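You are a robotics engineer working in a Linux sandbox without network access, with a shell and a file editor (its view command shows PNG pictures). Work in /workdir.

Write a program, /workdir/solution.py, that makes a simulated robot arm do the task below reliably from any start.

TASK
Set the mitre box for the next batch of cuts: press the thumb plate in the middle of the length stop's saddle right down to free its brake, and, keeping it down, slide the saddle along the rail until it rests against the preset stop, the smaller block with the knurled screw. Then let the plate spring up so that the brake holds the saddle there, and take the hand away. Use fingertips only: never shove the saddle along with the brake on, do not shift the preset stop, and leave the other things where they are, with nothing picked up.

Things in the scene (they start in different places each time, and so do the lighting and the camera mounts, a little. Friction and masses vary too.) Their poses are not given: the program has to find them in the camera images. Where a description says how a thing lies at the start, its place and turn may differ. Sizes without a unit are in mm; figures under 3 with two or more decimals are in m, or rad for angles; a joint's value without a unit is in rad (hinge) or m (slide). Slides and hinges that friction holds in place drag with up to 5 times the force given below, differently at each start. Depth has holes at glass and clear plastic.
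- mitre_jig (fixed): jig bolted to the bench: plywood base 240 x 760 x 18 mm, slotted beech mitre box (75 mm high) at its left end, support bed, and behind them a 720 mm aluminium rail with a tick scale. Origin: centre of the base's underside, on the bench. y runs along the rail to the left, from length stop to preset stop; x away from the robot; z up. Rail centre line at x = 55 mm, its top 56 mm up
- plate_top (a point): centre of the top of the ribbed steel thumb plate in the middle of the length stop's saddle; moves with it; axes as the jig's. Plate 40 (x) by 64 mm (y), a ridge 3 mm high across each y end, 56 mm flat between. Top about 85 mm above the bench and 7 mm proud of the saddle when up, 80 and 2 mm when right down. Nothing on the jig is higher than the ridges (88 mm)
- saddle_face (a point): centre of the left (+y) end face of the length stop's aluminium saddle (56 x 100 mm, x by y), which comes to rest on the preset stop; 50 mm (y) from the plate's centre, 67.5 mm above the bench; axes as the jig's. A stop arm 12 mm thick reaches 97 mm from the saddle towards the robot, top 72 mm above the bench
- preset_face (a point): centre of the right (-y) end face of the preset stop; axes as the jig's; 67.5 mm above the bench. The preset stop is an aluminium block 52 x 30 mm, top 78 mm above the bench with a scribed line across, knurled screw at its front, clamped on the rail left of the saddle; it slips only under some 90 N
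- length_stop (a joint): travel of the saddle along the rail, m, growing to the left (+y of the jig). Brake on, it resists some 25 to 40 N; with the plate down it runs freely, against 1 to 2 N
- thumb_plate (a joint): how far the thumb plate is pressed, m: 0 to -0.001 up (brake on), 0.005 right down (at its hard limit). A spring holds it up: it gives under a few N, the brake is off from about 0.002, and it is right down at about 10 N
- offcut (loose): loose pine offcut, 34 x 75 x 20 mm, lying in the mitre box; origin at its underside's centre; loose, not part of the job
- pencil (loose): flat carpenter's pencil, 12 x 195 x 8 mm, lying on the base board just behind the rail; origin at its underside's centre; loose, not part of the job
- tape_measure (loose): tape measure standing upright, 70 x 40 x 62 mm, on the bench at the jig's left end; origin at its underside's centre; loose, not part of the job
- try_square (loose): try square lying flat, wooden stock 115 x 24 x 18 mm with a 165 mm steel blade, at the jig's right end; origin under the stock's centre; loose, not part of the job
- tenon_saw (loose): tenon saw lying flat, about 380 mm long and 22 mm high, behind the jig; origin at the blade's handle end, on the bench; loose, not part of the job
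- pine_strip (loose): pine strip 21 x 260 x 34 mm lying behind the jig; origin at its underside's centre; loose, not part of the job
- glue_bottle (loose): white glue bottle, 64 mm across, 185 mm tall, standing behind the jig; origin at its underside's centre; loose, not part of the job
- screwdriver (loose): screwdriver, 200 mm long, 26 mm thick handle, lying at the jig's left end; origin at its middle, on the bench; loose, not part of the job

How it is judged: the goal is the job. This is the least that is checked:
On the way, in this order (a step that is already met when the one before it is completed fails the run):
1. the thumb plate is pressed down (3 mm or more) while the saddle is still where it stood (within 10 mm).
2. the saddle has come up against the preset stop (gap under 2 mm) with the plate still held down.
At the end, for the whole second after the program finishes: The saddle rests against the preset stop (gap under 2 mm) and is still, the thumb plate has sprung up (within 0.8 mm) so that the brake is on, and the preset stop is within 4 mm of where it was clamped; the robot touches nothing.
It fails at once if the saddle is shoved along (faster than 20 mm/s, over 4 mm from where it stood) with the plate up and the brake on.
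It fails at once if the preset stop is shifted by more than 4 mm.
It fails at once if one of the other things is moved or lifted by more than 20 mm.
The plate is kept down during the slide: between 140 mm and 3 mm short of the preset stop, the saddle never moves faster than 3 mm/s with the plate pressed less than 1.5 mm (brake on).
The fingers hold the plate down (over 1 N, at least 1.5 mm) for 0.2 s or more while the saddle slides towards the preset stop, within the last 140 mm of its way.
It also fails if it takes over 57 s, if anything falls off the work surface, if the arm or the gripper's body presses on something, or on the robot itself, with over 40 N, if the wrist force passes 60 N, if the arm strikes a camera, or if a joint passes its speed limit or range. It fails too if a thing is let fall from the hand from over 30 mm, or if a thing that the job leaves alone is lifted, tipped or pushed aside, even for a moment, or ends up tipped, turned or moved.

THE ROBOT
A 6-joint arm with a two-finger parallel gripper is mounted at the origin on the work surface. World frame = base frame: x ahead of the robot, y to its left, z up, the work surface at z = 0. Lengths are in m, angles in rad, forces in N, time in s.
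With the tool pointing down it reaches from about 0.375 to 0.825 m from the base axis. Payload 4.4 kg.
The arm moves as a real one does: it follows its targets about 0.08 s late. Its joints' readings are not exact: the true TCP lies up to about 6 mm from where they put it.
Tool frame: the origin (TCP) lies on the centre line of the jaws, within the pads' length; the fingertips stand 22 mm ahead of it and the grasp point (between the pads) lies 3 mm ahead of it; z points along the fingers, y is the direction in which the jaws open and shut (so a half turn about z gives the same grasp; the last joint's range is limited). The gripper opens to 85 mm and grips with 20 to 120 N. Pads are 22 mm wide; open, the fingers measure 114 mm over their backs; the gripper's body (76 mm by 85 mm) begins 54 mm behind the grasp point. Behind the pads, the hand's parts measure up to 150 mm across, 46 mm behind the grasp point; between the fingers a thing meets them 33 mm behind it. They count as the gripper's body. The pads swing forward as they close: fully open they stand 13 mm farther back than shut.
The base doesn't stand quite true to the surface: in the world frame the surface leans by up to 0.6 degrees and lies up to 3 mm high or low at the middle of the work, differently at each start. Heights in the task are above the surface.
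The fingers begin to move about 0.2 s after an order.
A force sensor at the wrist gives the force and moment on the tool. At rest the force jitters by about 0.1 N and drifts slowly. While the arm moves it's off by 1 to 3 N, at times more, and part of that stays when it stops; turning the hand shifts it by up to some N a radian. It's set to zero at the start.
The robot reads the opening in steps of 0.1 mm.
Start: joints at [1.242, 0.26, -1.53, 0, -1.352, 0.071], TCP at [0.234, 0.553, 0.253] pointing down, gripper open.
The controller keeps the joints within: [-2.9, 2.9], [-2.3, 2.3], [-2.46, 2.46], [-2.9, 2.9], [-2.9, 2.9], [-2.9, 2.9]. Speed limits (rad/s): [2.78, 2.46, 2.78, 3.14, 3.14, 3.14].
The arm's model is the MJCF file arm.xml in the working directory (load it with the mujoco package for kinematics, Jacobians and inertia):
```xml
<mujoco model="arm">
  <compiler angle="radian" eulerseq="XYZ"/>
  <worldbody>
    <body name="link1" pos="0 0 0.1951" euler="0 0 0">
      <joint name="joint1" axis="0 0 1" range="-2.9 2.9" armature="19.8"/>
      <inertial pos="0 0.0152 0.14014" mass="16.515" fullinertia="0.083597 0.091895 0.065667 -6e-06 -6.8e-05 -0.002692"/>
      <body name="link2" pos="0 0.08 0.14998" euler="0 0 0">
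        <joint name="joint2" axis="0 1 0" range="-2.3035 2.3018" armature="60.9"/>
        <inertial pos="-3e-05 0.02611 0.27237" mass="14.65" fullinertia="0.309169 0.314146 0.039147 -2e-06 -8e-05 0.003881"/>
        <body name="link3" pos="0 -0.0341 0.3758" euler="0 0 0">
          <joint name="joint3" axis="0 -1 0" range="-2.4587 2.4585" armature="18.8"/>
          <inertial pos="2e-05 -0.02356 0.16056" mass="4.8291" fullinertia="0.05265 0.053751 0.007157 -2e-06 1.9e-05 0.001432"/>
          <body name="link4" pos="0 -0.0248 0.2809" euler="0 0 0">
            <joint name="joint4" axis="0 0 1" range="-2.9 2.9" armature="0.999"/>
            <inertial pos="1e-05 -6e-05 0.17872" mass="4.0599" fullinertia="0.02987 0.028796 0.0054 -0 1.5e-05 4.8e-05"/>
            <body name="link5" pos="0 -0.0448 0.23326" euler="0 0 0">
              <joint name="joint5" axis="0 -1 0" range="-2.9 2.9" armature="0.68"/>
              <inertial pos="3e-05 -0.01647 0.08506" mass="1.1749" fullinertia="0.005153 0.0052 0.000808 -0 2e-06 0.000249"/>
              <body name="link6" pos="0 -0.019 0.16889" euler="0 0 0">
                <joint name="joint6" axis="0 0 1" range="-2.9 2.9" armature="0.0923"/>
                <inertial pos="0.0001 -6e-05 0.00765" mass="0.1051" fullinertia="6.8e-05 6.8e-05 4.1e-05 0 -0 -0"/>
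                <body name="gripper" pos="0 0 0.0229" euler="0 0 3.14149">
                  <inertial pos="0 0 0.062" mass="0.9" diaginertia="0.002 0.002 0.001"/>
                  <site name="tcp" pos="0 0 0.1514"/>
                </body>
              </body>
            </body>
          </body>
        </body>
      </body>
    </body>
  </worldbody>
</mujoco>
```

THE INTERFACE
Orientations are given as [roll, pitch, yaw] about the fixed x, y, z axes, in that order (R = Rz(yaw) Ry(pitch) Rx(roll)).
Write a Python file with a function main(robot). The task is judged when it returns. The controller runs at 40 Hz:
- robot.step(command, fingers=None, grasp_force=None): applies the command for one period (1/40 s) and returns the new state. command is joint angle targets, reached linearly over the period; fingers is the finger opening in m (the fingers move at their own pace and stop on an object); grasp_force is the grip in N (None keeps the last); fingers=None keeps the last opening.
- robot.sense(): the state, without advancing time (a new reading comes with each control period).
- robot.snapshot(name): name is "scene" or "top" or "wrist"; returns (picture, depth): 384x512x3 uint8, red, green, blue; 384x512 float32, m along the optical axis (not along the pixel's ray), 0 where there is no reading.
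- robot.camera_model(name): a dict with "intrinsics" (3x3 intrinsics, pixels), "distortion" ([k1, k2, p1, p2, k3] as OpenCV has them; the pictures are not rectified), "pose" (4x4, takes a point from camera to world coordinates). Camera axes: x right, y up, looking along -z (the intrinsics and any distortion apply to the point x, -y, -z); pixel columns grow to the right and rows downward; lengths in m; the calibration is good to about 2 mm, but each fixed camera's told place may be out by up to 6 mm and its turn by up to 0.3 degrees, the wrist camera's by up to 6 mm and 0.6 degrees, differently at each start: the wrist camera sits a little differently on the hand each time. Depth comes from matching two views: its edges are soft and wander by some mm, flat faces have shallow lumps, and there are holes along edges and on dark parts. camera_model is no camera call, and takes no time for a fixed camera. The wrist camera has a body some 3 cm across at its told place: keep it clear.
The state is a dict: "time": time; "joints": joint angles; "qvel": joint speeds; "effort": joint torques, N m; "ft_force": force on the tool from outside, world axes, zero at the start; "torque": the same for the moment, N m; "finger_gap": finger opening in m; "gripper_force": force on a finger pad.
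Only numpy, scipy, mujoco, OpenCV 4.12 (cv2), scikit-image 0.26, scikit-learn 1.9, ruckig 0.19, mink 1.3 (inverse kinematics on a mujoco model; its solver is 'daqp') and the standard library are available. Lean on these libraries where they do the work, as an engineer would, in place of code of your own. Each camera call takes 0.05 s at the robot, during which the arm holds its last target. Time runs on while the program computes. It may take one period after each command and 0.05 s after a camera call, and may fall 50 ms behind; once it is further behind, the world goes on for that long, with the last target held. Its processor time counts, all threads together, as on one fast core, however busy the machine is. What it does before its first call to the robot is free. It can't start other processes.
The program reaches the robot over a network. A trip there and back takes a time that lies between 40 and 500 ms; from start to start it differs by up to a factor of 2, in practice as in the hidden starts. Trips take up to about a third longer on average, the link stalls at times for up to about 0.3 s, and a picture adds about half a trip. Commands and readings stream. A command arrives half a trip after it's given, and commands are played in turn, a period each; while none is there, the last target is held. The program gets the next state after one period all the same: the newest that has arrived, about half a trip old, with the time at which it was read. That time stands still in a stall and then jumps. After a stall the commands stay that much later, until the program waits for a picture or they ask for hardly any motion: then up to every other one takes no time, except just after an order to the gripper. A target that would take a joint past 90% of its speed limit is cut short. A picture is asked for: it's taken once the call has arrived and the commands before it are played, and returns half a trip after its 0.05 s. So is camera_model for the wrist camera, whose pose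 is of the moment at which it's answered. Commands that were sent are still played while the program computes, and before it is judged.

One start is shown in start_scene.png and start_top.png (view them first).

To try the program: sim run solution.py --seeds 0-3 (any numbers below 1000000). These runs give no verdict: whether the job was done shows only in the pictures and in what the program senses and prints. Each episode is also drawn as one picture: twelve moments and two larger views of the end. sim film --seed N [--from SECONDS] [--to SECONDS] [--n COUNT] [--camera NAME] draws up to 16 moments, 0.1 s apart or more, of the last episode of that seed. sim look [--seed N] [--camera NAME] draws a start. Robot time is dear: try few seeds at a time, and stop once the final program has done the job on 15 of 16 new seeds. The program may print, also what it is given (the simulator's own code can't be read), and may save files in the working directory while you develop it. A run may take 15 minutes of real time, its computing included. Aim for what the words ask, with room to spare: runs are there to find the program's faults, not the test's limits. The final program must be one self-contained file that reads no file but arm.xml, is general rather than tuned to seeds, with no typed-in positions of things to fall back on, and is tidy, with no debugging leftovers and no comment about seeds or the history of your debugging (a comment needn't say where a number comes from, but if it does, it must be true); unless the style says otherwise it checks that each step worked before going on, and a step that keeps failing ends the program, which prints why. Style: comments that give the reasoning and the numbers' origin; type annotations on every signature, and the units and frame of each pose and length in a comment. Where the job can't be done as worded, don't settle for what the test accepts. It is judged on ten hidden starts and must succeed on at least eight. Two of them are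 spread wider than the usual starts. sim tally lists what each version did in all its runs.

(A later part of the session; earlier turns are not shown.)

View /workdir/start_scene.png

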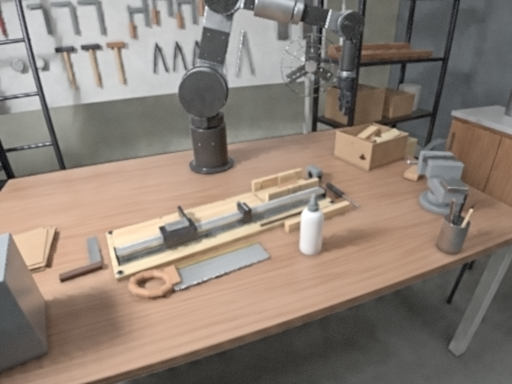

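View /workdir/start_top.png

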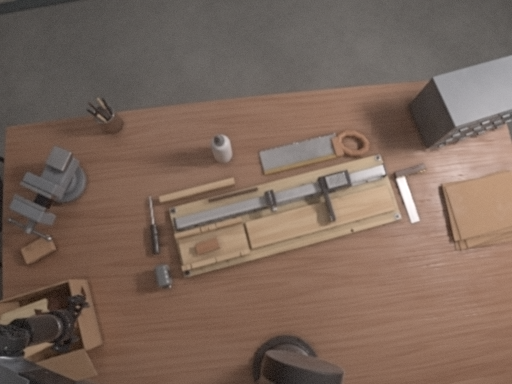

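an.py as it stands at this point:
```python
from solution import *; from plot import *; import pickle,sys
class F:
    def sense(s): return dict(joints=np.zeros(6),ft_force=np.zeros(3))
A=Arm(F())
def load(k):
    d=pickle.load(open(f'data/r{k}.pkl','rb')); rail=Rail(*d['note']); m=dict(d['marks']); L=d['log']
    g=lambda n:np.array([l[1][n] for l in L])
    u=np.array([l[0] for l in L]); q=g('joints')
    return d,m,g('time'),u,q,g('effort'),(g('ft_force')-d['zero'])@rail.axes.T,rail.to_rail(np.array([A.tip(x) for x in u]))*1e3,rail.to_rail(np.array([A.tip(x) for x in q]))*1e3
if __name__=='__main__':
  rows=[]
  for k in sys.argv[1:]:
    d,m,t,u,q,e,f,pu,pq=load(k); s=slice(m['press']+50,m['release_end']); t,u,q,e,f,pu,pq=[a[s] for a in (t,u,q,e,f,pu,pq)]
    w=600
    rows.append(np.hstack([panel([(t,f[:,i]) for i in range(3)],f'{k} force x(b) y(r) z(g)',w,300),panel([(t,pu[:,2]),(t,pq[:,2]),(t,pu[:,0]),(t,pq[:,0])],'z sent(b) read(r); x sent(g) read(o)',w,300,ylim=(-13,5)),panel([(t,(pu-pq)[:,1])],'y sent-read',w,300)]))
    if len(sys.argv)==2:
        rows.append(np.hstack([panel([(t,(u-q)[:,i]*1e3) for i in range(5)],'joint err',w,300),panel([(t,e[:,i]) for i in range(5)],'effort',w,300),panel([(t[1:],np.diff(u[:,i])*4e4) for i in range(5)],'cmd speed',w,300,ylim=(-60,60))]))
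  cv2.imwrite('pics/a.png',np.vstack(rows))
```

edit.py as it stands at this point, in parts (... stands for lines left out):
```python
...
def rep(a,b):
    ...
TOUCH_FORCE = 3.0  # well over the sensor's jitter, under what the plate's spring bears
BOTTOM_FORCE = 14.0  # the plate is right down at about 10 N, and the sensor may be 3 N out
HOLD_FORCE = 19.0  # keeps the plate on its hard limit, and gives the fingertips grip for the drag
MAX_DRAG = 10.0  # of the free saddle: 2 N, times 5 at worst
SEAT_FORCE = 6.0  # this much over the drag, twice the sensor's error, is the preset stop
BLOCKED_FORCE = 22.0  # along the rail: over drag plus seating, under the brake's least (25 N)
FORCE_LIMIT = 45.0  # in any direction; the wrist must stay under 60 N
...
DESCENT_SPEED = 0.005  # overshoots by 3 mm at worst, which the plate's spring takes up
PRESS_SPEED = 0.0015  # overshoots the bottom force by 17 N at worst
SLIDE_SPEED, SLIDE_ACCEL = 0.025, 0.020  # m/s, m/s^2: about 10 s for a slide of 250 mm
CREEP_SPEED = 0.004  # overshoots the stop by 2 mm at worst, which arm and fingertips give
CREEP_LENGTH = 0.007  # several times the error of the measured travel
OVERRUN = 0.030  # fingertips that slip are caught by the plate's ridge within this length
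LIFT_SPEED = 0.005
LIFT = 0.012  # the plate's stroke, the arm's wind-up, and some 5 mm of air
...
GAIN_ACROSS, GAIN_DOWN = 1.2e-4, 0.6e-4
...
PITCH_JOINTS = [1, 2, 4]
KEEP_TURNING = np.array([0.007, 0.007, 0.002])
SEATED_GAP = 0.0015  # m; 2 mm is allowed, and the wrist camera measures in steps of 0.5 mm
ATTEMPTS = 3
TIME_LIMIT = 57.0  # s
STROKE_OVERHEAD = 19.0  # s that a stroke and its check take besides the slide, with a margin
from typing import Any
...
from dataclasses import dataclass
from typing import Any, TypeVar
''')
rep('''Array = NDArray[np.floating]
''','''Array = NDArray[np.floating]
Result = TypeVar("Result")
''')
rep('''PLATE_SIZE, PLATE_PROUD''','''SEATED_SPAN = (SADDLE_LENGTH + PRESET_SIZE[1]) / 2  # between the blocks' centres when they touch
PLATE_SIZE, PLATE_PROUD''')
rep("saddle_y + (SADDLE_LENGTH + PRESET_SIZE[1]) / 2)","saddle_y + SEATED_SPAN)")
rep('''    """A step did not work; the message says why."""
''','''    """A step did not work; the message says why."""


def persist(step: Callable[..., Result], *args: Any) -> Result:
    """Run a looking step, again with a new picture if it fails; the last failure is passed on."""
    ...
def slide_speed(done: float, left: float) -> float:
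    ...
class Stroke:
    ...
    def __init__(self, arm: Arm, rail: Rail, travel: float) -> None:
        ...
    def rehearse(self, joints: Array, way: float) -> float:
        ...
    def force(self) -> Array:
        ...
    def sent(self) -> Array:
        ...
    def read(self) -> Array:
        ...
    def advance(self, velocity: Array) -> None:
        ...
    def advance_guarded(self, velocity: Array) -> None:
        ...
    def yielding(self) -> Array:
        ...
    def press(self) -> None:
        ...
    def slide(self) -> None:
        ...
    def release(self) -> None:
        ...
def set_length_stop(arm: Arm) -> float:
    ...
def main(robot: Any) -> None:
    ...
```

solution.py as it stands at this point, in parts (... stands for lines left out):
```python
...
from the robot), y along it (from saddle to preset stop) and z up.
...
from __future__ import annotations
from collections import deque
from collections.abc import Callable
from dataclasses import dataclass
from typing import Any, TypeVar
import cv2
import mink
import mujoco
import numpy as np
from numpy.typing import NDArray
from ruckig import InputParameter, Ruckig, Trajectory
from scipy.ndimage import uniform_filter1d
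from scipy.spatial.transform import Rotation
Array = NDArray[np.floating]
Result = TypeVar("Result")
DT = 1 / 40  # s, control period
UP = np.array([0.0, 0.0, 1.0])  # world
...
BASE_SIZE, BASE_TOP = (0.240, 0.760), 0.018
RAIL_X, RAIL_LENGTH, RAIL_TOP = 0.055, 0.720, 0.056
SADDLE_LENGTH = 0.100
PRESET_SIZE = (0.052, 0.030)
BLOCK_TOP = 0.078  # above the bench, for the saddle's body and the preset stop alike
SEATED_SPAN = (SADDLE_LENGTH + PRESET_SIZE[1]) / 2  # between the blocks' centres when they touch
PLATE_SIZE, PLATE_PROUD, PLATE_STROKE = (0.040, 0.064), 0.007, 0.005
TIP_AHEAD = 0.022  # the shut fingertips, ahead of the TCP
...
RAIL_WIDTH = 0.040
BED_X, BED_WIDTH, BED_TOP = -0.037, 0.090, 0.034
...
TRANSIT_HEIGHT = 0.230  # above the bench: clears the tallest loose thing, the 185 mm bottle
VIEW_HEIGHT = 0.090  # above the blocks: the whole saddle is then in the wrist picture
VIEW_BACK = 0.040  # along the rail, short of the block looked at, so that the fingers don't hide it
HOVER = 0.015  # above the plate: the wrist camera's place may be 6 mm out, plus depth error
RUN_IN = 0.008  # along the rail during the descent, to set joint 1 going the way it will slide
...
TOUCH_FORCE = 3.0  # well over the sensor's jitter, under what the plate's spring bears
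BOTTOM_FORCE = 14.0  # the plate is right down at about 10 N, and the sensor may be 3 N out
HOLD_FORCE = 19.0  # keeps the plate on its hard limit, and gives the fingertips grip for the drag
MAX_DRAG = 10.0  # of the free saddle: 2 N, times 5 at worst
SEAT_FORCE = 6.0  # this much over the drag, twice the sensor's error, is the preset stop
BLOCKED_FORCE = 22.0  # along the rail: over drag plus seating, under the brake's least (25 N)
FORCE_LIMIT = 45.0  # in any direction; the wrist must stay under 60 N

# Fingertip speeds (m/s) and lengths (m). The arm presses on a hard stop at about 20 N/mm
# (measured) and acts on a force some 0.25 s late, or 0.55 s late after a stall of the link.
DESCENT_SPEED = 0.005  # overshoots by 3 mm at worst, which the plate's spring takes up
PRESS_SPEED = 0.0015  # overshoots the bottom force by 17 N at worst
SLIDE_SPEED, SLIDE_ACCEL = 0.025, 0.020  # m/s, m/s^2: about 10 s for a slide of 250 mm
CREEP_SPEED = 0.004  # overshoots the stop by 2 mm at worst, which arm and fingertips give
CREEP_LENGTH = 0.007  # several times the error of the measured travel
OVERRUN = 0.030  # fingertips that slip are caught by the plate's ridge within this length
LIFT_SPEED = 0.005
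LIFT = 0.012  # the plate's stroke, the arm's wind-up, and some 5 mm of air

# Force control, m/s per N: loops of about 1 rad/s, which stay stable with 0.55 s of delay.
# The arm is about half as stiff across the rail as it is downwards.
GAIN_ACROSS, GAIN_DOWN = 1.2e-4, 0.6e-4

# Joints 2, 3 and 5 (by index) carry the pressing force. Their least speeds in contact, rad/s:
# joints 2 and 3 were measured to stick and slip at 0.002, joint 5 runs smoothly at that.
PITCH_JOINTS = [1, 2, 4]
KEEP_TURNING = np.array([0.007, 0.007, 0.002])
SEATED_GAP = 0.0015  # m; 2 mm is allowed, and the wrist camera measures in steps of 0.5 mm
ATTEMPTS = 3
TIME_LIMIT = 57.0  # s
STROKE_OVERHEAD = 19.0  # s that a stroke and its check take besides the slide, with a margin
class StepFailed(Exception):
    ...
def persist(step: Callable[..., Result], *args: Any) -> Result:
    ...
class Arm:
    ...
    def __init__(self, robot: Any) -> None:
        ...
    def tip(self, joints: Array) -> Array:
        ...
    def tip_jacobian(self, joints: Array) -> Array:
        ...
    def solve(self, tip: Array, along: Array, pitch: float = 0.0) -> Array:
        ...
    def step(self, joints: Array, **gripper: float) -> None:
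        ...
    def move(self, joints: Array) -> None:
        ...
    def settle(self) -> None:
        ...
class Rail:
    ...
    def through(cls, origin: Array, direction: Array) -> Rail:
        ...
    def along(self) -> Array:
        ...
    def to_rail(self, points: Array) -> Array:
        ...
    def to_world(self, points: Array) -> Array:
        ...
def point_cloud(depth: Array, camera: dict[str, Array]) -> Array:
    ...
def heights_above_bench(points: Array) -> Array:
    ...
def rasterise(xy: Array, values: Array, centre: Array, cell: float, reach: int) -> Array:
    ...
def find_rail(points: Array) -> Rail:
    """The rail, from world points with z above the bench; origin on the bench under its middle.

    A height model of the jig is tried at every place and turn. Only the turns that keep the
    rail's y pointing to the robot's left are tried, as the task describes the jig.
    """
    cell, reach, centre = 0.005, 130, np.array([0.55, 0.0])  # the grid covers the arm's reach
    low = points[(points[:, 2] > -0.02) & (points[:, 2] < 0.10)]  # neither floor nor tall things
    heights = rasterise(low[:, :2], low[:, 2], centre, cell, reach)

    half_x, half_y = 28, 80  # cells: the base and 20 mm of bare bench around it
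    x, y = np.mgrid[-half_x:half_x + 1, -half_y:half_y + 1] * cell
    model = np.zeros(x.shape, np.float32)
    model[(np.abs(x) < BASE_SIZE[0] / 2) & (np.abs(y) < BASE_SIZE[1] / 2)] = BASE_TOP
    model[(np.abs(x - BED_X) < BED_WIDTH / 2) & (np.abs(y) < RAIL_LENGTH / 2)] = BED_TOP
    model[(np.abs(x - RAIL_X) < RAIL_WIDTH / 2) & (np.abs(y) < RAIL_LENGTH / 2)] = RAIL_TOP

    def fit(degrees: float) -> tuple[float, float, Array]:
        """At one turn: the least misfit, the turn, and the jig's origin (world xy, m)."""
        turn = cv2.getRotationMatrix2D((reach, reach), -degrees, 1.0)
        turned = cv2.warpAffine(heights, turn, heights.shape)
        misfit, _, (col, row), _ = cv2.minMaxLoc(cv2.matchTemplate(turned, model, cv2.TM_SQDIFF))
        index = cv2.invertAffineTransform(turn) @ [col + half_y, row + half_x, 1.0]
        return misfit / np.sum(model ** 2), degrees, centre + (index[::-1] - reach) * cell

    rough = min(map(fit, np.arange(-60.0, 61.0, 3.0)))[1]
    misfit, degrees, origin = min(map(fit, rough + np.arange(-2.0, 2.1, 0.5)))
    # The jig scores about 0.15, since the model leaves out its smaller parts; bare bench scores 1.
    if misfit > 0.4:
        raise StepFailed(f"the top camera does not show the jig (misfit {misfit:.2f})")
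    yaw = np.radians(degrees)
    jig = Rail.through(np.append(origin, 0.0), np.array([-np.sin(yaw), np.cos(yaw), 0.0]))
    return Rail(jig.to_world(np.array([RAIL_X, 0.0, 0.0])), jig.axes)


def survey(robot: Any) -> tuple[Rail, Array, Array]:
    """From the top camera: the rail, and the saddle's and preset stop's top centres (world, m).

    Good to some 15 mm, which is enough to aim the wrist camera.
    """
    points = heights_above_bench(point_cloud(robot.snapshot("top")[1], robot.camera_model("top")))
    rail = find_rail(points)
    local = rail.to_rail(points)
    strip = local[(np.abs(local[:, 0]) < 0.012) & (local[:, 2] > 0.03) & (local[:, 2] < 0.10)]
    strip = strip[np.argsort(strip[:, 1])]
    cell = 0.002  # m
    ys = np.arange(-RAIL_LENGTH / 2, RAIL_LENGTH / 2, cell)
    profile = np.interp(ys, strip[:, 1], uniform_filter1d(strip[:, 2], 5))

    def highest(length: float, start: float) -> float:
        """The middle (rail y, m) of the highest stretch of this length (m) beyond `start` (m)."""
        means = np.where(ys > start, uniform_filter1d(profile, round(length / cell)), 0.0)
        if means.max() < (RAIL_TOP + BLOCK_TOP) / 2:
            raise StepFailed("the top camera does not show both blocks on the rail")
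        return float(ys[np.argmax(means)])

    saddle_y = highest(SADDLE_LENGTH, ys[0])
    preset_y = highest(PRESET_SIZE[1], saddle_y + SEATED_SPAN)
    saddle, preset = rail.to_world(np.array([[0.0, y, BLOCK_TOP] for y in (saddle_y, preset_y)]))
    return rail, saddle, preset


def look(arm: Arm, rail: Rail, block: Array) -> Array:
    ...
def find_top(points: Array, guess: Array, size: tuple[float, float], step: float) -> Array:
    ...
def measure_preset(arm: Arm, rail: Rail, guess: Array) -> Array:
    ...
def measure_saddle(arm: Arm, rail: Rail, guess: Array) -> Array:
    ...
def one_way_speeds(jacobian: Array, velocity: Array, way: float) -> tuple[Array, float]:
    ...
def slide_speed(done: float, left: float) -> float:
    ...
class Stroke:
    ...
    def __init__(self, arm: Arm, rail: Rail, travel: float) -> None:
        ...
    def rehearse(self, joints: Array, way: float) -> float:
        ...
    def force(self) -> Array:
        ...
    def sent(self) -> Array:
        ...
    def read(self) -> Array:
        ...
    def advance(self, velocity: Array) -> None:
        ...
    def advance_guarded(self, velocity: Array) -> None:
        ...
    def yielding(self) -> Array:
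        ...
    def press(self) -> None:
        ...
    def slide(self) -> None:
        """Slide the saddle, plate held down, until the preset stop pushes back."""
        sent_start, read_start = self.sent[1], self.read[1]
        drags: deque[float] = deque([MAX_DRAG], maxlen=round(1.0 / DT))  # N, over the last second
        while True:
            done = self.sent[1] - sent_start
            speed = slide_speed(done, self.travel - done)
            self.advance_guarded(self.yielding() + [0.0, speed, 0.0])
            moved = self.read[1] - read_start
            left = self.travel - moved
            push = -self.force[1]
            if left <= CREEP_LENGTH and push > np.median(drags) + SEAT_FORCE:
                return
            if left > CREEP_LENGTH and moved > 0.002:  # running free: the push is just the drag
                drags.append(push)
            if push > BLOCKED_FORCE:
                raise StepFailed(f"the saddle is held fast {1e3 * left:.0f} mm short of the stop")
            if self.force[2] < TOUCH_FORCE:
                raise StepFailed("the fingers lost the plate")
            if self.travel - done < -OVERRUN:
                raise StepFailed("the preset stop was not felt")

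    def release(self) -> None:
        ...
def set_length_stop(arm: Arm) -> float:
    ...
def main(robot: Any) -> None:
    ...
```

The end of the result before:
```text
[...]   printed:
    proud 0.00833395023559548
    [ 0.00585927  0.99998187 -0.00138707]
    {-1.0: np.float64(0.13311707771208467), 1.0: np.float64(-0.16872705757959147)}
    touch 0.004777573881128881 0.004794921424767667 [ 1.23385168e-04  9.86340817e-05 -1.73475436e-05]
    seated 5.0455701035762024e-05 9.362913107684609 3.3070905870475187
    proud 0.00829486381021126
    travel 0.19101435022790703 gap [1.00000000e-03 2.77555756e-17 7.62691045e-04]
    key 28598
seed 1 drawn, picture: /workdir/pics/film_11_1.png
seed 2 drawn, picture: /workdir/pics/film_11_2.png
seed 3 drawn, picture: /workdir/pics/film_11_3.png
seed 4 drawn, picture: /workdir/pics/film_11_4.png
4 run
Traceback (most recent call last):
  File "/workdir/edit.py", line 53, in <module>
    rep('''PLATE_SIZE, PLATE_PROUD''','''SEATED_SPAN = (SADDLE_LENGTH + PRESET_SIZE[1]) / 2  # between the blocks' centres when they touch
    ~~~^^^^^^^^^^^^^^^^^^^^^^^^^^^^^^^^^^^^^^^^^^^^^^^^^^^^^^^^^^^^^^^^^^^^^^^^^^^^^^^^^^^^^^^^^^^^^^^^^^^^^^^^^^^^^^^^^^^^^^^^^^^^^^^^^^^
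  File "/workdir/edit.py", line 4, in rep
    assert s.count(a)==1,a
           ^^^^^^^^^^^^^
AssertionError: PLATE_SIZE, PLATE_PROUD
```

```bash
cd /workdir; python - <<'E'
s=open('edit.py').read()
s=s.replace("rep('''PLATE_SIZE, PLATE_PROUD''',","rep('''PLATE_SIZE, PLATE_PROUD, ''',").replace("touch\nPLATE_SIZE, PLATE_PROUD''')","touch\nPLATE_SIZE, PLATE_PROUD, ''')")
open('edit.py','w').write(s)
E
python edit.py && awk 'length>100' solution.py; python an.py 28663 28448 28764 28598
```

View /workdir/pics/a.png

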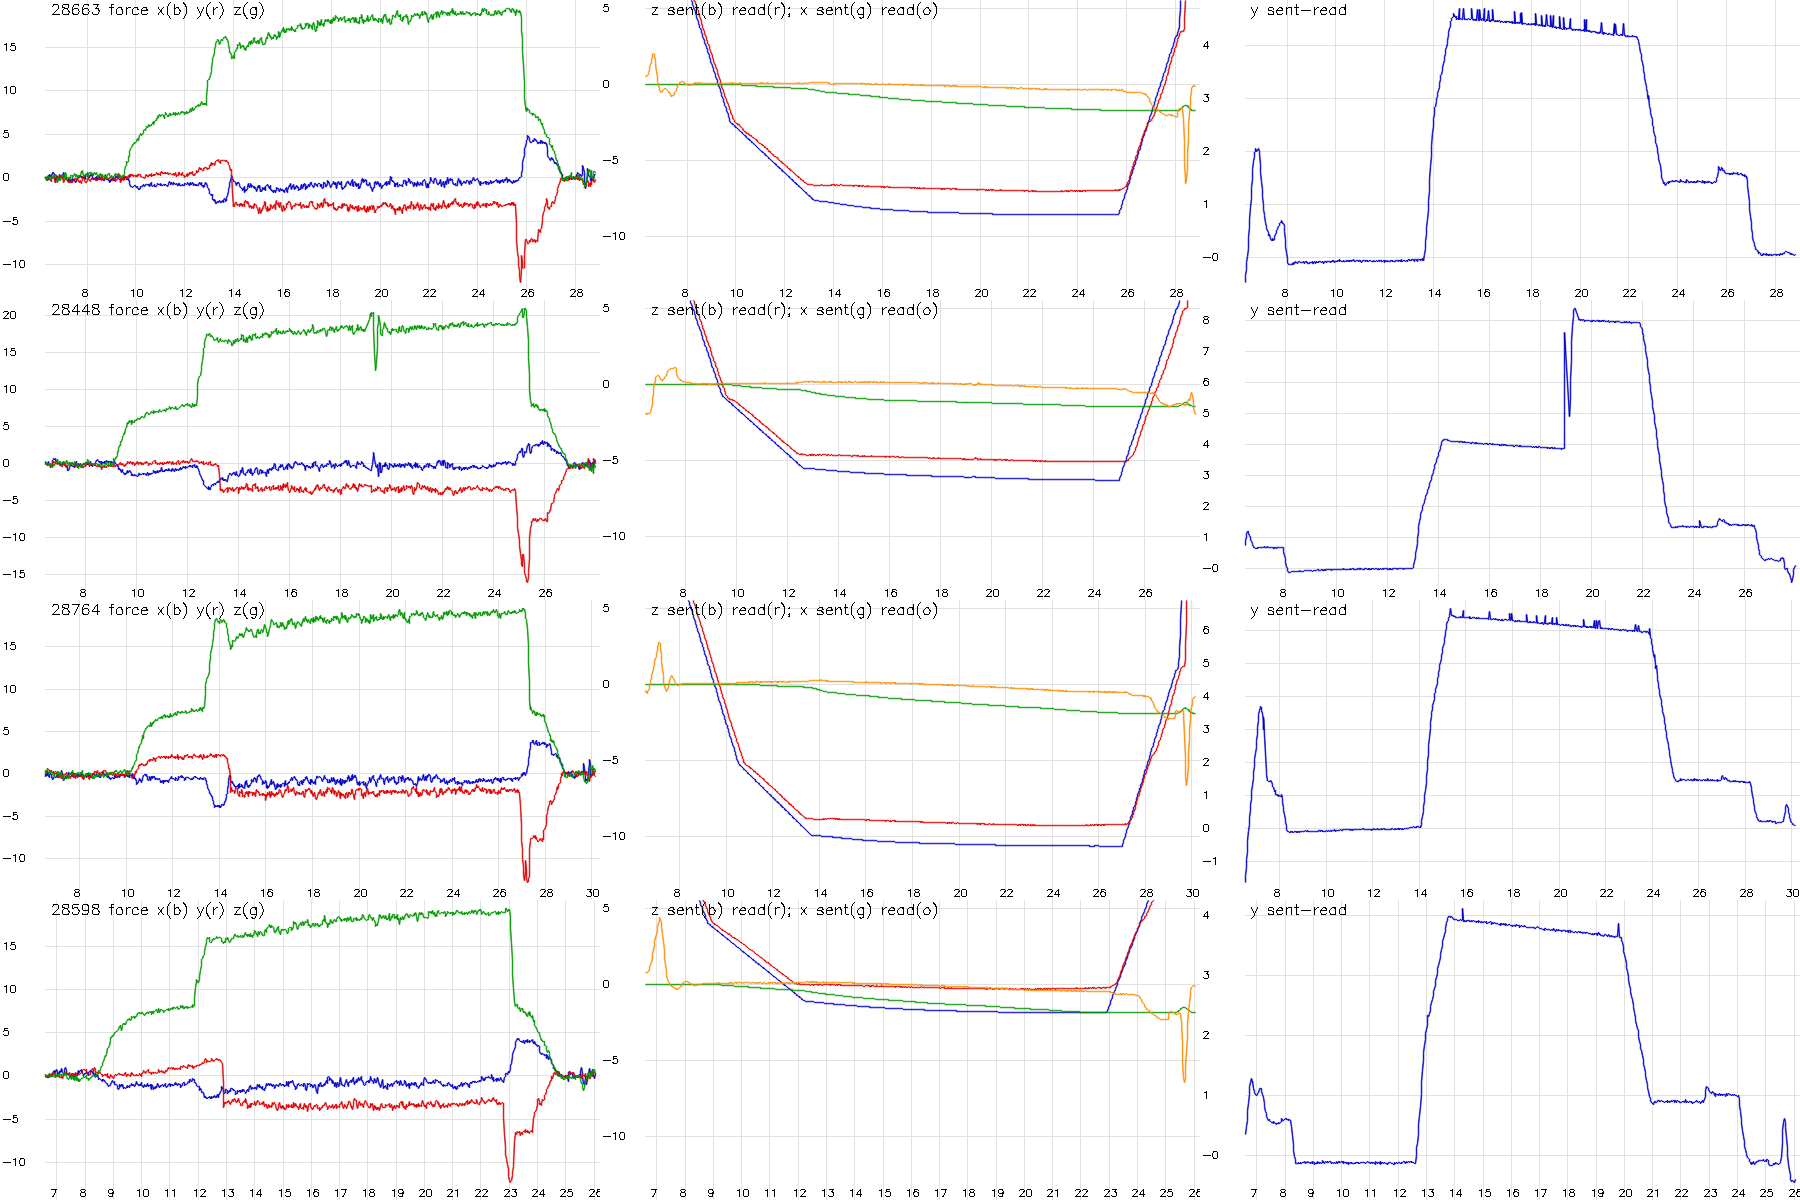

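```bash
cd /workdir; python - <<'E'
s=open('solution.py').read()
def rep(a,b):
    global s
    assert s.count(a)==1,a
    s=s.replace(a,b)
rep('''at about 20 N/mm
# (measured)''','''at up to 20 N/mm
# (measured)''')
rep("loops of about 1 rad/s, which","loops of at most about 1 rad/s, which")
rep('''        while True:
            done''','''        least_hold = self.force[2]
        while True:
            done''')
rep('''            if left <= CREEP_LENGTH and push > np.median(drags) + SEAT_FORCE:
                return
''','''            least_hold = min(least_hold, self.force[2])
            if left <= CREEP_LENGTH and push > np.median(drags) + SEAT_FORCE:
                print(f"Felt the stop after {1e3 * moved:.1f} mm of the {1e3 * self.travel:.1f} "
                      f"expected, having held the plate down with {least_hold:.0f} N or more.")
                return
''')
rep("if self.force[2] < TOUCH_FORCE:\n                raise","if least_hold < TOUCH_FORCE:\n                raise")
open('solution.py','w').write(s)
E
awk 'length>100' solution.py
cat > t6.py <<'E'
import solution as S, numpy as np, pickle, glob, cv2
from solution import *
mm=cv2.minMaxLoc; last=[]
def spy(a): r=mm(a); last.append(r[0]); return r
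cv2.minMaxLoc=spy
class Fake:
    def __init__(s,p,c): s.p,s.c=p,c
    def snapshot(s,n): return s.p
    def camera_model(s,n): return s.c
    def sense(s): return dict(joints=np.array([1.242,.26,-1.53,0,-1.352,.071]),ft_force=np.zeros(3))
for f in sorted(glob.glob('data/r*.pkl')):
    d=pickle.load(open(f,'rb')); top=d['pics'][0][1]; cam=d['cams'][0][1]
    last.clear(); rail,s,p=survey(Fake(top,cam)); jm=min(last)
    out=[]
    for (n,pic,k),g,sz,st,area in zip(d['pics'][1:],(p,s,p-.065*rail.along),(PRESET_SIZE,PLATE_SIZE,PLATE_SIZE),(.022,.007,.007),(125*81,101*149,101*149)):
        P=rail.to_rail(point_cloud(pic[1],d['cams'][k][1])); g=rail.to_rail(g); P=P[np.all(abs(P-g)<[.07,.09,.04],1)]
        c=find_top(P,g,sz,st); m=last[-1]/area
        dev=max(np.abs(find_top(P,c+[a,b,0],sz,st)-c).max() for a in(-.024,0,.024) for b in (-.024,0,.024))
        out.append(f'{np.round((c-g)*1e3,1)} misfit {m:.3f} dev {dev*1e3:.1f}')
    print(f,round(jm,2),*out)
    # turn and shift the whole view, as a wider start would
    for a,dx,dy in ((.4,.1,.15),(-.4,-.05,-.15)):
        T=np.eye(4); T[:3,:3]=Rotation.from_euler('z',a).as_matrix(); c0=np.array([.5,0,0]); T[:3,3]=c0+[dx,dy,0]-T[:3,:3]@c0
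        r2,s2,p2=survey(Fake(top,dict(cam,pose=T@cam['pose']))); print('   ',np.round((s2-T[:3,:3]@s-T[:3,3])*1e3),np.round((p2-T[:3,:3]@p-T[:3,3])*1e3))
x,y=np.mgrid[-28:29,-80:81]*.005; m=np.zeros(x.shape); m[(abs(x)<.12)&(abs(y)<.38)]=.018; m[(abs(x+.037)<.045)&(abs(y)<.36)]=.034; m[(abs(x-.055)<.02)&(abs(y)<.36)]=.056; print('model energy',(m**2).sum())
A=Arm(Fake(0,0)); 
for cx in (.40,.5,.62):
  for cy in (-.15,.15):
    for a in (-.45,0,.45):
        ey=np.array([-np.sin(a),np.cos(a),0]); r=Rail.through(np.array([cx,cy,.085]),ey); s=r.to_world(np.array([.055,-.26,0])); p=r.to_world(np.array([.055,.12,0]))
        try:
            Q=np.array([A.solve(p-.04*ey+.145*UP,ey),A.solve(s-.04*ey+.083*UP,ey),A.solve(p-.065*ey,ey)]); st=Stroke(A,Rail(s,r.axes),.315); print(cx,cy,a,'pitch',round(np.degrees(st.pitch),1),'q3',Q[:,2].min().round(2),'q6',Q[:,5].min().round(2),'r',np.hypot(*s[:2]).round(2))
        except StepFailed as e: print(cx,cy,a,e)
E
python t6.py
```

```text
data/r28448.pkl 1.5 [ 0.5 -7.   4.8] misfit 0.035 dev 0.0 [-2. -7.  9.] misfit 0.022 dev 0.0 [ 0. -7. 11.] misfit 0.022 dev 0.0
    [ 2. -0.  0.] [-1.  1.  0.]
    [ 1. -0.  0.] [-1.  1.  0.]
data/r28598.pkl 1.37 [ 5.5 -2.5  2.9] misfit 0.037 dev 0.0 [ 3.  -8.5 10.3] misfit 0.022 dev 0.0 [ 3.  -2.5  8.5] misfit 0.024 dev 0.0
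    [-1.  1. -0.] [-3. -2. -0.]
    [ 1.  1. -0.] [-2. -0. -0.]
data/r28663.pkl 1.43 [  4.  -18.5   6.5] misfit 0.048 dev 0.0 [  0.5 -18.   12.7] misfit 0.021 dev 0.0 [  2.  -18.5  10.8] misfit 0.020 dev 0.0
    [-1. -2.  0.] [-1. -4.  0.]
    [-2. -1.  0.] [-1. -1.  0.]
data/r28764.pkl 1.37 [4.5 1.  6.2] misfit 0.029 dev 0.5 [ 1.   0.  12.3] misfit 0.022 dev 0.0 [ 2.   0.5 11.9] misfit 0.021 dev 0.0
    [-1.  1. -0.] [ 2.  0. -0.]
    [ 1.  1. -0.] [ 1. -1. -0.]
data/r29419.pkl 1.36 [ 4.5 -6.5 11.2] misfit 0.035 dev 0.0 [  1.  -11.5  16.4] misfit 0.022 dev 0.0 [ 3.5 -6.5 17.9] misfit 0.020 dev 0.0
    [2. 0. 0.] [4. 3. 0.]
    [-0.  1.  0.] [ 2. -1.  0.]
model energy 8.06004
0.4 -0.15 -0.45 pitch -4.7 q3 -1.99 q6 -1.99 r 0.53
0.4 -0.15 0 pitch -3.1 q3 -2.06 q6 -2.28 r 0.61
0.4 -0.15 0.45 pitch -2.9 q3 -2.14 q6 -2.56 r 0.67
0.4 0.15 -0.45 pitch 3.8 q3 -2.27 q6 -1.42 r 0.35
0.4 0.15 0 pitch 5.3 q3 -1.96 q6 -1.8 r 0.47
0.4 0.15 0.45 pitch -3.4 q3 -2.01 q6 -2.11 r 0.57
0.5 -0.15 -0.45 pitch -5.6 q3 -1.71 q6 -1.87 r 0.6
0.5 -0.15 0 pitch -2.7 q3 -1.78 q6 -2.19 r 0.69
0.5 -0.15 0.45 pitch -2.2 q3 -1.87 q6 -2.49 r 0.75
0.5 0.15 -0.45 pitch 2.4 q3 -2.04 q6 -1.36 r 0.45
0.5 0.15 0 pitch 4.8 q3 -1.69 q6 -1.76 r 0.57
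0.5 0.15 0.45 pitch -2.9 q3 -1.75 q6 -2.1 r 0.67
0.62 -0.15 -0.45 pitch 4.5 q3 -1.31 q6 -1.75 r 0.69
0.62 -0.15 0 pitch -2.1 q3 -1.39 q6 -2.11 r 0.79
0.62 -0.15 0.45 the point [ 0.8   -0.396  0.168] is out of reach
0.62 0.15 -0.45 pitch 1.8 q3 -1.73 q6 -1.31 r 0.57
0.62 0.15 0 pitch 4.1 q3 -1.31 q6 -1.73 r 0.68
0.62 0.15 0.45 pitch -2.1 q3 -1.39 q6 -2.09 r 0.78
```

```bash
cd /workdir; sed -i 's/The jig scores about 0.15/The jig scores about 0.17/; s/Good to some 15 mm/Good to some 20 mm/' solution.py; sim run solution.py --seeds 100-105
```

```text
seed 100: ran (30.27 s, 0.15 s of it while the program computed)
  peaks (forces smoothed over 0.04 s; joint_speed as a share of its limit): {'wrist_N': 24.77, 'joint_speed': 0.37}
  printed:
    Felt the stop after 175.0 mm of the 175.0 expected, having held the plate down with 15 N or more.
    Done: the plate is up and the measured gap is 0.5 mm.
seed 101: ran (36.33 s, 0.11 s of it while the program computed)
  peaks (forces smoothed over 0.04 s; joint_speed as a share of its limit): {'wrist_N': 25.15, 'joint_speed': 0.44}
  printed:
    Felt the stop after 285.7 mm of the 285.0 expected, having held the plate down with 13 N or more.
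    Done: the plate is up and the measured gap is -1.0 mm.
seed 102: ran (30.5 s, 0.1 s of it while the program computed)
  peaks (forces smoothed over 0.04 s; joint_speed as a share of its limit): {'wrist_N': 23.49, 'joint_speed': 0.4}
  printed:
    Felt the stop after 192.2 mm of the 191.5 expected, having held the plate down with 16 N or more.
    Done: the plate is up and the measured gap is 0.0 mm.
seed 103: ran (30.17 s, 0.14 s of it while the program computed)
  peaks (forces smoothed over 0.04 s; joint_speed as a share of its limit): {'wrist_N': 25.77, 'joint_speed': 0.39}
  printed:
    Felt the stop after 183.9 mm of the 183.5 expected, having held the plate down with 13 N or more.
    Done: the plate is up and the measured gap is -0.5 mm.
seed 104: ran (34.63 s, 0.13 s of it while the program computed)
  peaks (forces smoothed over 0.04 s; joint_speed as a share of its limit): {'wrist_N': 25.95, 'joint_speed': 0.38}
  printed:
    Felt the stop after 258.9 mm of the 259.1 expected, having held the plate down with 16 N or more.
    Done: the plate is up and the measured gap is 0.6 mm.
seed 105: ran (31.94 s, 0.19 s of it while the program computed)
  peaks (forces smoothed over 0.04 s; joint_speed as a share of its limit): {'wrist_N': 25.29, 'joint_speed': 0.43}
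  printed:
    Felt the stop after 195.4 mm of the 195.0 expected, having held the plate down with 16 N or more.
    Done: the plate is up and the measured gap is -0.5 mm.
seed 100 drawn, picture: /workdir/pics/film_17_100.png
seed 101 drawn, picture: /workdir/pics/film_17_101.png
seed 102 drawn, picture: /workdir/pics/film_17_102.png
seed 103 drawn, picture: /workdir/pics/film_17_103.png
seed 104 drawn, picture: /workdir/pics/film_17_104.png
seed 105 drawn, picture: /workdir/pics/film_17_105.png
6 run
```

```bash
cd /workdir; sim run solution.py --seeds 106-115 | grep -v drawn; python - <<'E'
import cv2,glob,numpy as np
ims=[]
for s in range(100,116):
    I=cv2.imread(sorted(glob.glob(f'pics/film_*_{s}.png'))[-1])[675:]
    I=np.hstack([I[:300,120:400],cv2.resize(I[60:360,720:1080],(240,300))]); cv2.putText(I,str(s),(5,290),0,.7,(0,255,255),2); ims.append(I)
cv2.imwrite('pics/a.png',np.vstack([np.hstack(ims[i:i+4]) for i in range(0,16,4)]))
E
```

View /workdir/pics/a.png

```text
seed 106: ran (28.72 s, 0.15 s of it while the program computed)
  peaks (forces smoothed over 0.04 s; joint_speed as a share of its limit): {'wrist_N': 22.44, 'joint_speed': 0.42}
  printed:
    Felt the stop after 125.3 mm of the 124.5 expected, having held the plate down with 16 N or more.
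    Done: the plate is up and the measured gap is -0.0 mm.
seed 107: ran (29.18 s, 0.09 s of it while the program computed)
  peaks (forces smoothed over 0.04 s; joint_speed as a share of its limit): {'wrist_N': 22.3, 'joint_speed': 0.45}
  printed:
    Felt the stop after 170.5 mm of the 170.0 expected, having held the plate down with 14 N or more.
    Done: the plate is up and the measured gap is -0.5 mm.
seed 108: ran (30.39 s, 0.2 s of it while the program computed)
  peaks (forces smoothed over 0.04 s; joint_speed as a share of its limit): {'wrist_N': 23.51, 'joint_speed': 0.41}
  printed:
    Felt the stop after 198.6 mm of the 198.5 expected, having held the plate down with 15 N or more.
    Done: the plate is up and the measured gap is 0.5 mm.
seed 109: ran (31.01 s, 0.17 s of it while the program computed)
  peaks (forces smoothed over 0.04 s; joint_speed as a share of its limit): {'wrist_N': 24.66, 'joint_speed': 0.41}
  printed:
    Felt the stop after 172.1 mm of the 171.5 expected, having held the plate down with 17 N or more.
    Done: the plate is up and the measured gap is 0.5 mm.
seed 110: ran (35.37 s, 0.23 s of it while the program computed)
  peaks (forces smoothed over 0.04 s; joint_speed as a share of its limit): {'wrist_N': 23.19, 'joint_speed': 0.46}
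  printed:
    Felt the stop after 286.6 mm of the 286.5 expected, having held the plate down with 15 N or more.
    Done: the plate is up and the measured gap is 0.0 mm.
seed 111: ran (29.57 s, 0.22 s of it while the program computed)
  peaks (forces smoothed over 0.04 s; joint_speed as a share of its limit): {'wrist_N': 20.91, 'joint_speed': 0.43}
  printed:
    Felt the stop after 143.6 mm of the 143.0 expected, having held the plate down with 14 N or more.
    Done: the plate is up and the measured gap is -0.0 mm.
seed 112: ran (33.58 s, 0.09 s of it while the program computed)
  peaks (forces smoothed over 0.04 s; joint_speed as a share of its limit): {'wrist_N': 25.02, 'joint_speed': 0.38}
  printed:
    Felt the stop after 262.9 mm of the 263.0 expected, having held the plate down with 16 N or more.
    Done: the plate is up and the measured gap is -0.0 mm.
seed 113: ran (34.66 s, 0.25 s of it while the program computed)
  peaks (forces smoothed over 0.04 s; joint_speed as a share of its limit): {'wrist_N': 22.54, 'joint_speed': 0.46}
  printed:
    Felt the stop after 276.3 mm of the 275.1 expected, having held the plate down with 14 N or more.
    Done: the plate is up and the measured gap is -0.5 mm.
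seed 114: ran (31.14 s, 0.12 s of it while the program computed)
  peaks (forces smoothed over 0.04 s; joint_speed as a share of its limit): {'wrist_N': 21.52, 'joint_speed': 0.45}
  printed:
    Felt the stop after 220.5 mm of the 219.5 expected, having held the plate down with 14 N or more.
    Done: the plate is up and the measured gap is -0.5 mm.
seed 115: ran (31.5 s, 0.12 s of it while the program computed)
  peaks (forces smoothed over 0.04 s; joint_speed as a share of its limit): {'wrist_N': 21.37, 'joint_speed': 0.46}
  printed:
    Felt the stop after 228.9 mm of the 228.5 expected, having held the plate down with 14 N or more.
    Done: the plate is up and the measured gap is 0.0 mm.
10 run
```

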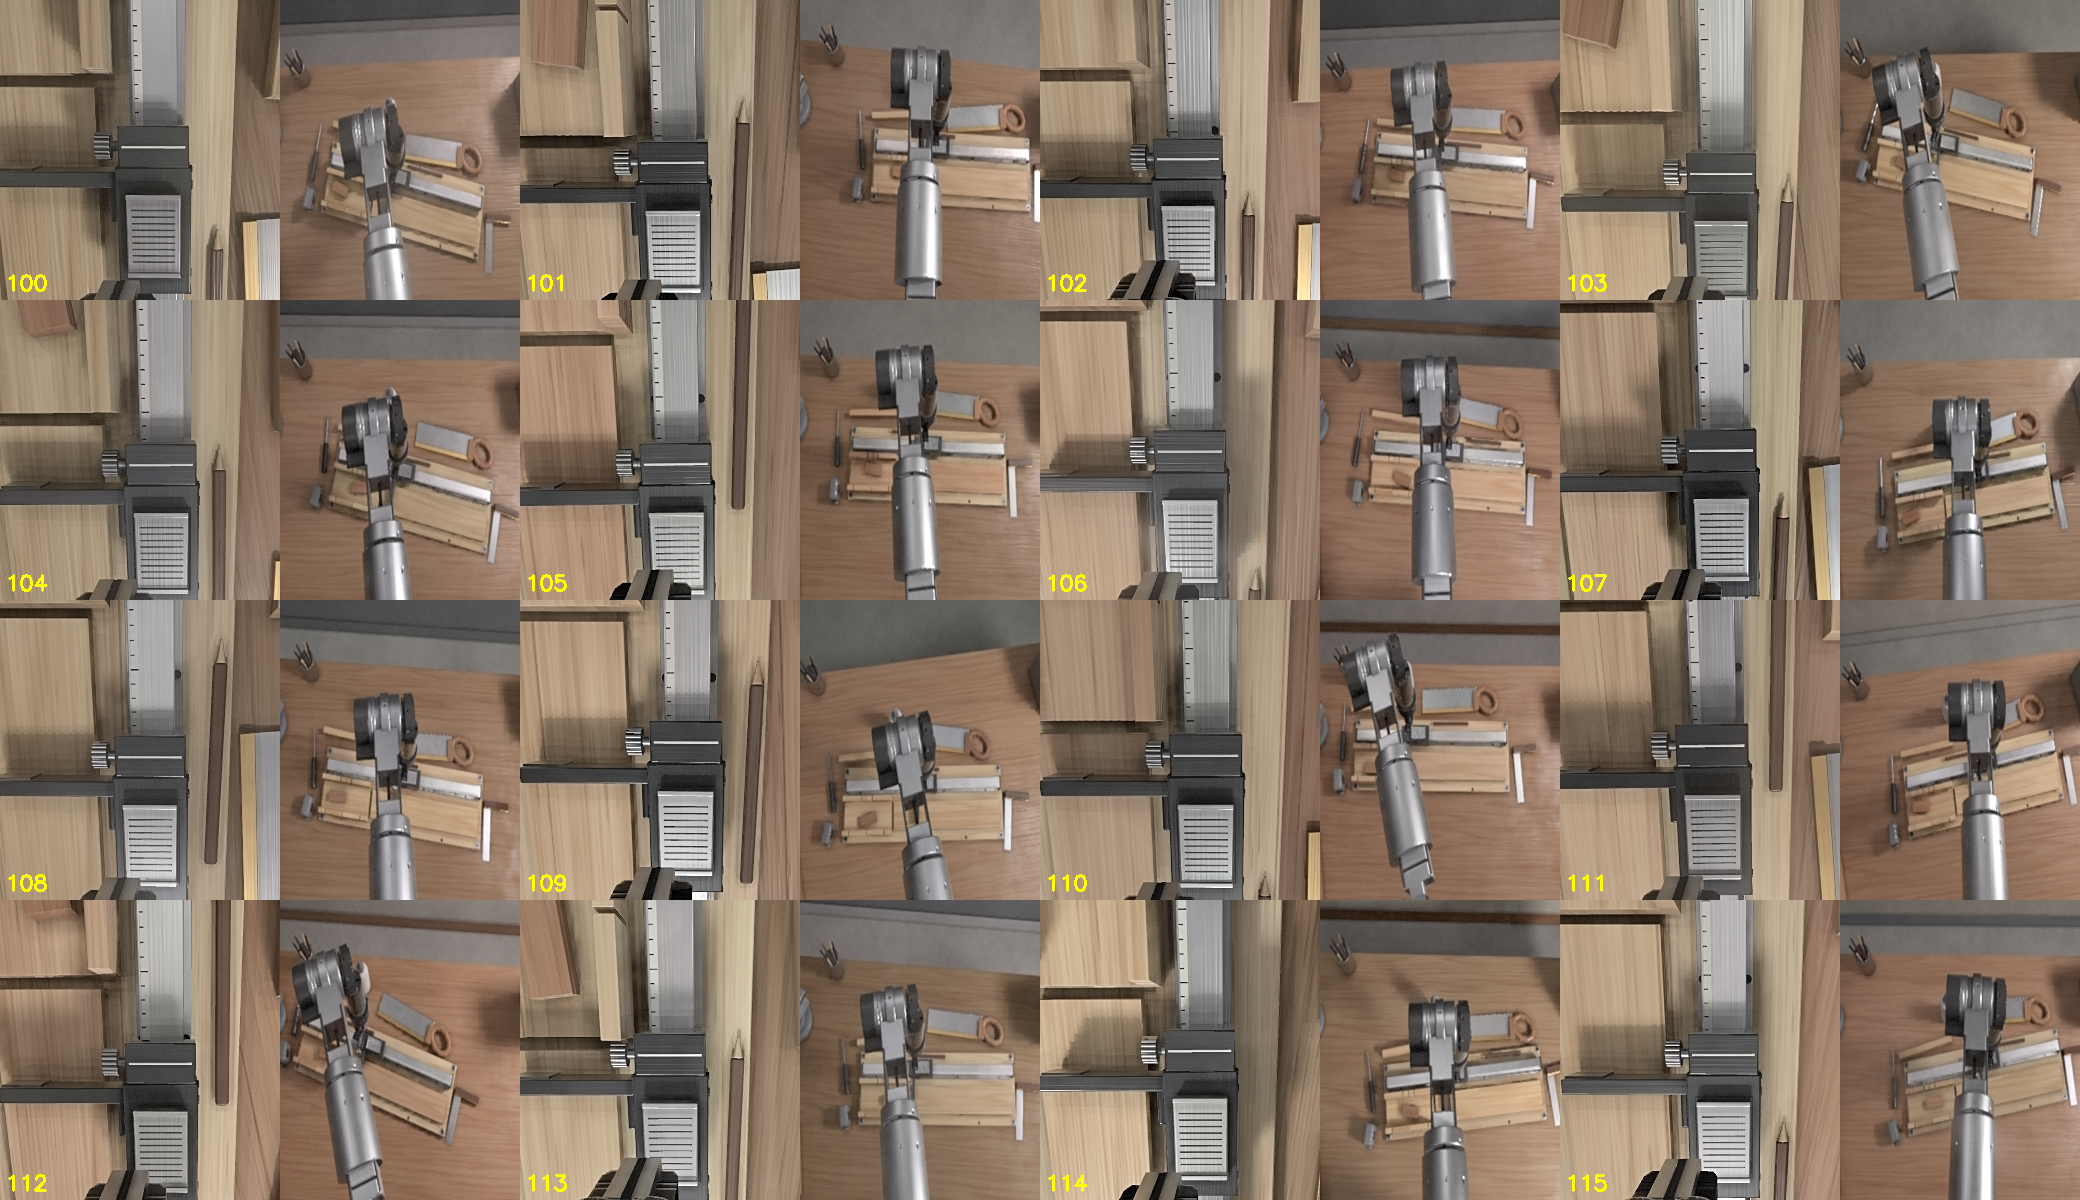

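```bash
cd /workdir; mkdir -p scratch; mv an.py dev.py edit.py exp?.py grab.py hook.py plot.py t?.py viz.py data scratch/; rm -rf __pycache__; sim tally; sed -n 1,100p solution.py; grep -n "print(\|def .*[^:]$" solution.py; python - <<'E'
import ast
t=ast.parse(open('solution.py').read())
print([n.name for n in ast.walk(t) if isinstance(n,ast.FunctionDef) and (n.returns is None or any(a.annotation is None and a.arg not in('self','cls') for a in n.args.args))])
E
```

```text
version 1, grab.py: 4 runs, on seeds 0-3; peak wrist force 0 N, highest fall 0 mm, largest shift of a thing to be left alone 0 mm
version 2, exp1.py: 1 runs, on seeds 0; peak wrist force 48 N, highest fall 0 mm, largest shift of a thing to be left alone 0 mm
version 3, exp2.py: 1 runs, on seeds 1; peak wrist force 1 N, highest fall 0 mm, largest shift of a thing to be left alone 0 mm
version 4, dev.py: 5 runs, on seeds 0-4; peak wrist force 26 N, highest fall 0 mm, largest shift of a thing to be left alone 0 mm
version 5, solution.py as it stands: 16 runs, on seeds 100-115; peak wrist force 26 N, highest fall 0 mm, largest shift of a thing to be left alone 0 mm
"""Set the mitre box's length stop: press its thumb plate, slide it to the preset stop, let go.

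The top camera finds the jig, the wrist camera measures the two blocks on the rail, and the shut
fingertips press and slide under force control.

Units: m, rad, N, s. Frames: "world" is the robot's base frame; "rail" has x across the rail (away
from the robot), y along it (from saddle to preset stop) and z up.
"""
from __future__ import annotations

from collections import deque
from collections.abc import Callable
from dataclasses import dataclass
from typing import Any, TypeVar

import cv2
import mink
import mujoco
import numpy as np
from numpy.typing import NDArray
from ruckig import InputParameter, Ruckig, Trajectory
from scipy.ndimage import uniform_filter1d
from scipy.spatial.transform import Rotation

Array = NDArray[np.floating]
Result = TypeVar("Result")

DT = 1 / 40  # s, control period
UP = np.array([0.0, 0.0, 1.0])  # world

# Sizes from the task's description, m; pairs are (x, y) in the jig's axes.
BASE_SIZE, BASE_TOP = (0.240, 0.760), 0.018
RAIL_X, RAIL_LENGTH, RAIL_TOP = 0.055, 0.720, 0.056
SADDLE_LENGTH = 0.100
PRESET_SIZE = (0.052, 0.030)
BLOCK_TOP = 0.078  # above the bench, for the saddle's body and the preset stop alike
SEATED_SPAN = (SADDLE_LENGTH + PRESET_SIZE[1]) / 2  # between the blocks' centres when they touch
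PLATE_SIZE, PLATE_PROUD, PLATE_STROKE = (0.040, 0.064), 0.007, 0.005
TIP_AHEAD = 0.022  # the shut fingertips, ahead of the TCP
# Sizes the description leaves out, read from the top camera's depth, m, in the jig's frame.
RAIL_WIDTH = 0.040
BED_X, BED_WIDTH, BED_TOP = -0.037, 0.090, 0.034

# Heights of the fingertips, m.
TRANSIT_HEIGHT = 0.230  # above the bench: clears the tallest loose thing, the 185 mm bottle
VIEW_HEIGHT = 0.090  # above the blocks: the whole saddle is then in the wrist picture
VIEW_BACK = 0.040  # along the rail, short of the block looked at, so that the fingers don't hide it
HOVER = 0.015  # above the plate: the wrist camera's place may be 6 mm out, plus depth error
RUN_IN = 0.008  # along the rail during the descent, to set joint 1 going the way it will slide

# Forces, N.
TOUCH_FORCE = 3.0  # well over the sensor's jitter, under what the plate's spring bears
BOTTOM_FORCE = 14.0  # the plate is right down at about 10 N, and the sensor may be 3 N out
HOLD_FORCE = 19.0  # keeps the plate on its hard limit, and gives the fingertips grip for the drag
MAX_DRAG = 10.0  # of the free saddle: 2 N, times 5 at worst
SEAT_FORCE = 6.0  # this much over the drag, twice the sensor's error, is the preset stop
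BLOCKED_FORCE = 22.0  # along the rail: over drag plus seating, under the brake's least (25 N)
FORCE_LIMIT = 45.0  # in any direction; the wrist must stay under 60 N

# Fingertip speeds (m/s) and lengths (m). The arm presses on a hard stop at up to 20 N/mm
# (measured) and acts on a force some 0.25 s late, or 0.55 s late after a stall of the link.
DESCENT_SPEED = 0.005  # overshoots by 3 mm at worst, which the plate's spring takes up
PRESS_SPEED = 0.0015  # overshoots the bottom force by 17 N at worst
SLIDE_SPEED, SLIDE_ACCEL = 0.025, 0.020  # m/s, m/s^2: about 10 s for a slide of 250 mm
CREEP_SPEED = 0.004  # overshoots the stop by 2 mm at worst, which arm and fingertips give
CREEP_LENGTH = 0.007  # several times the error of the measured travel
OVERRUN = 0.030  # fingertips that slip are caught by the plate's ridge within this length
LIFT_SPEED = 0.005
LIFT = 0.012  # the plate's stroke, the arm's wind-up, and some 5 mm of air

# Force control, m/s per N: loops of at most about 1 rad/s, which stay stable with 0.55 s of delay.
# The arm is about half as stiff across the rail as it is downwards.
GAIN_ACROSS, GAIN_DOWN = 1.2e-4, 0.6e-4

# Joints 2, 3 and 5 (by index) carry the pressing force. Their least speeds in contact, rad/s:
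# joints 2 and 3 were measured to stick and slip at 0.002, joint 5 runs smoothly at that.
PITCH_JOINTS = [1, 2, 4]
KEEP_TURNING = np.array([0.007, 0.007, 0.002])

SEATED_GAP = 0.0015  # m; 2 mm is allowed, and the wrist camera measures in steps of 0.5 mm
ATTEMPTS = 3
TIME_LIMIT = 57.0  # s
STROKE_OVERHEAD = 19.0  # s that a stroke and its check take besides the slide, with a margin


class StepFailed(Exception):
    """A step did not work; the message says why."""


def persist(step: Callable[..., Result], *args: Any) -> Result:
    """Run a looking step, again with a new picture if it fails; the last failure is passed on."""
    for _ in range(ATTEMPTS - 1):
        try:
            return step(*args)
        except StepFailed as failure:
            print(f"Looking again: {failure}.")
    return step(*args)


# ------------------------------------------------------------------------------------------ arm
96:            print(f"Looking again: {failure}.")
516:                print(f"Felt the stop after {1e3 * moved:.1f} mm of the {1e3 * self.travel:.1f} "
563:            print(f"Stroke broken off: {failure}.")
581:        print(f"Stopped: {failure}.")
583:        print(f"Done: the plate is up and the measured gap is {1e3 * gap:.1f} mm.")
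[]
```

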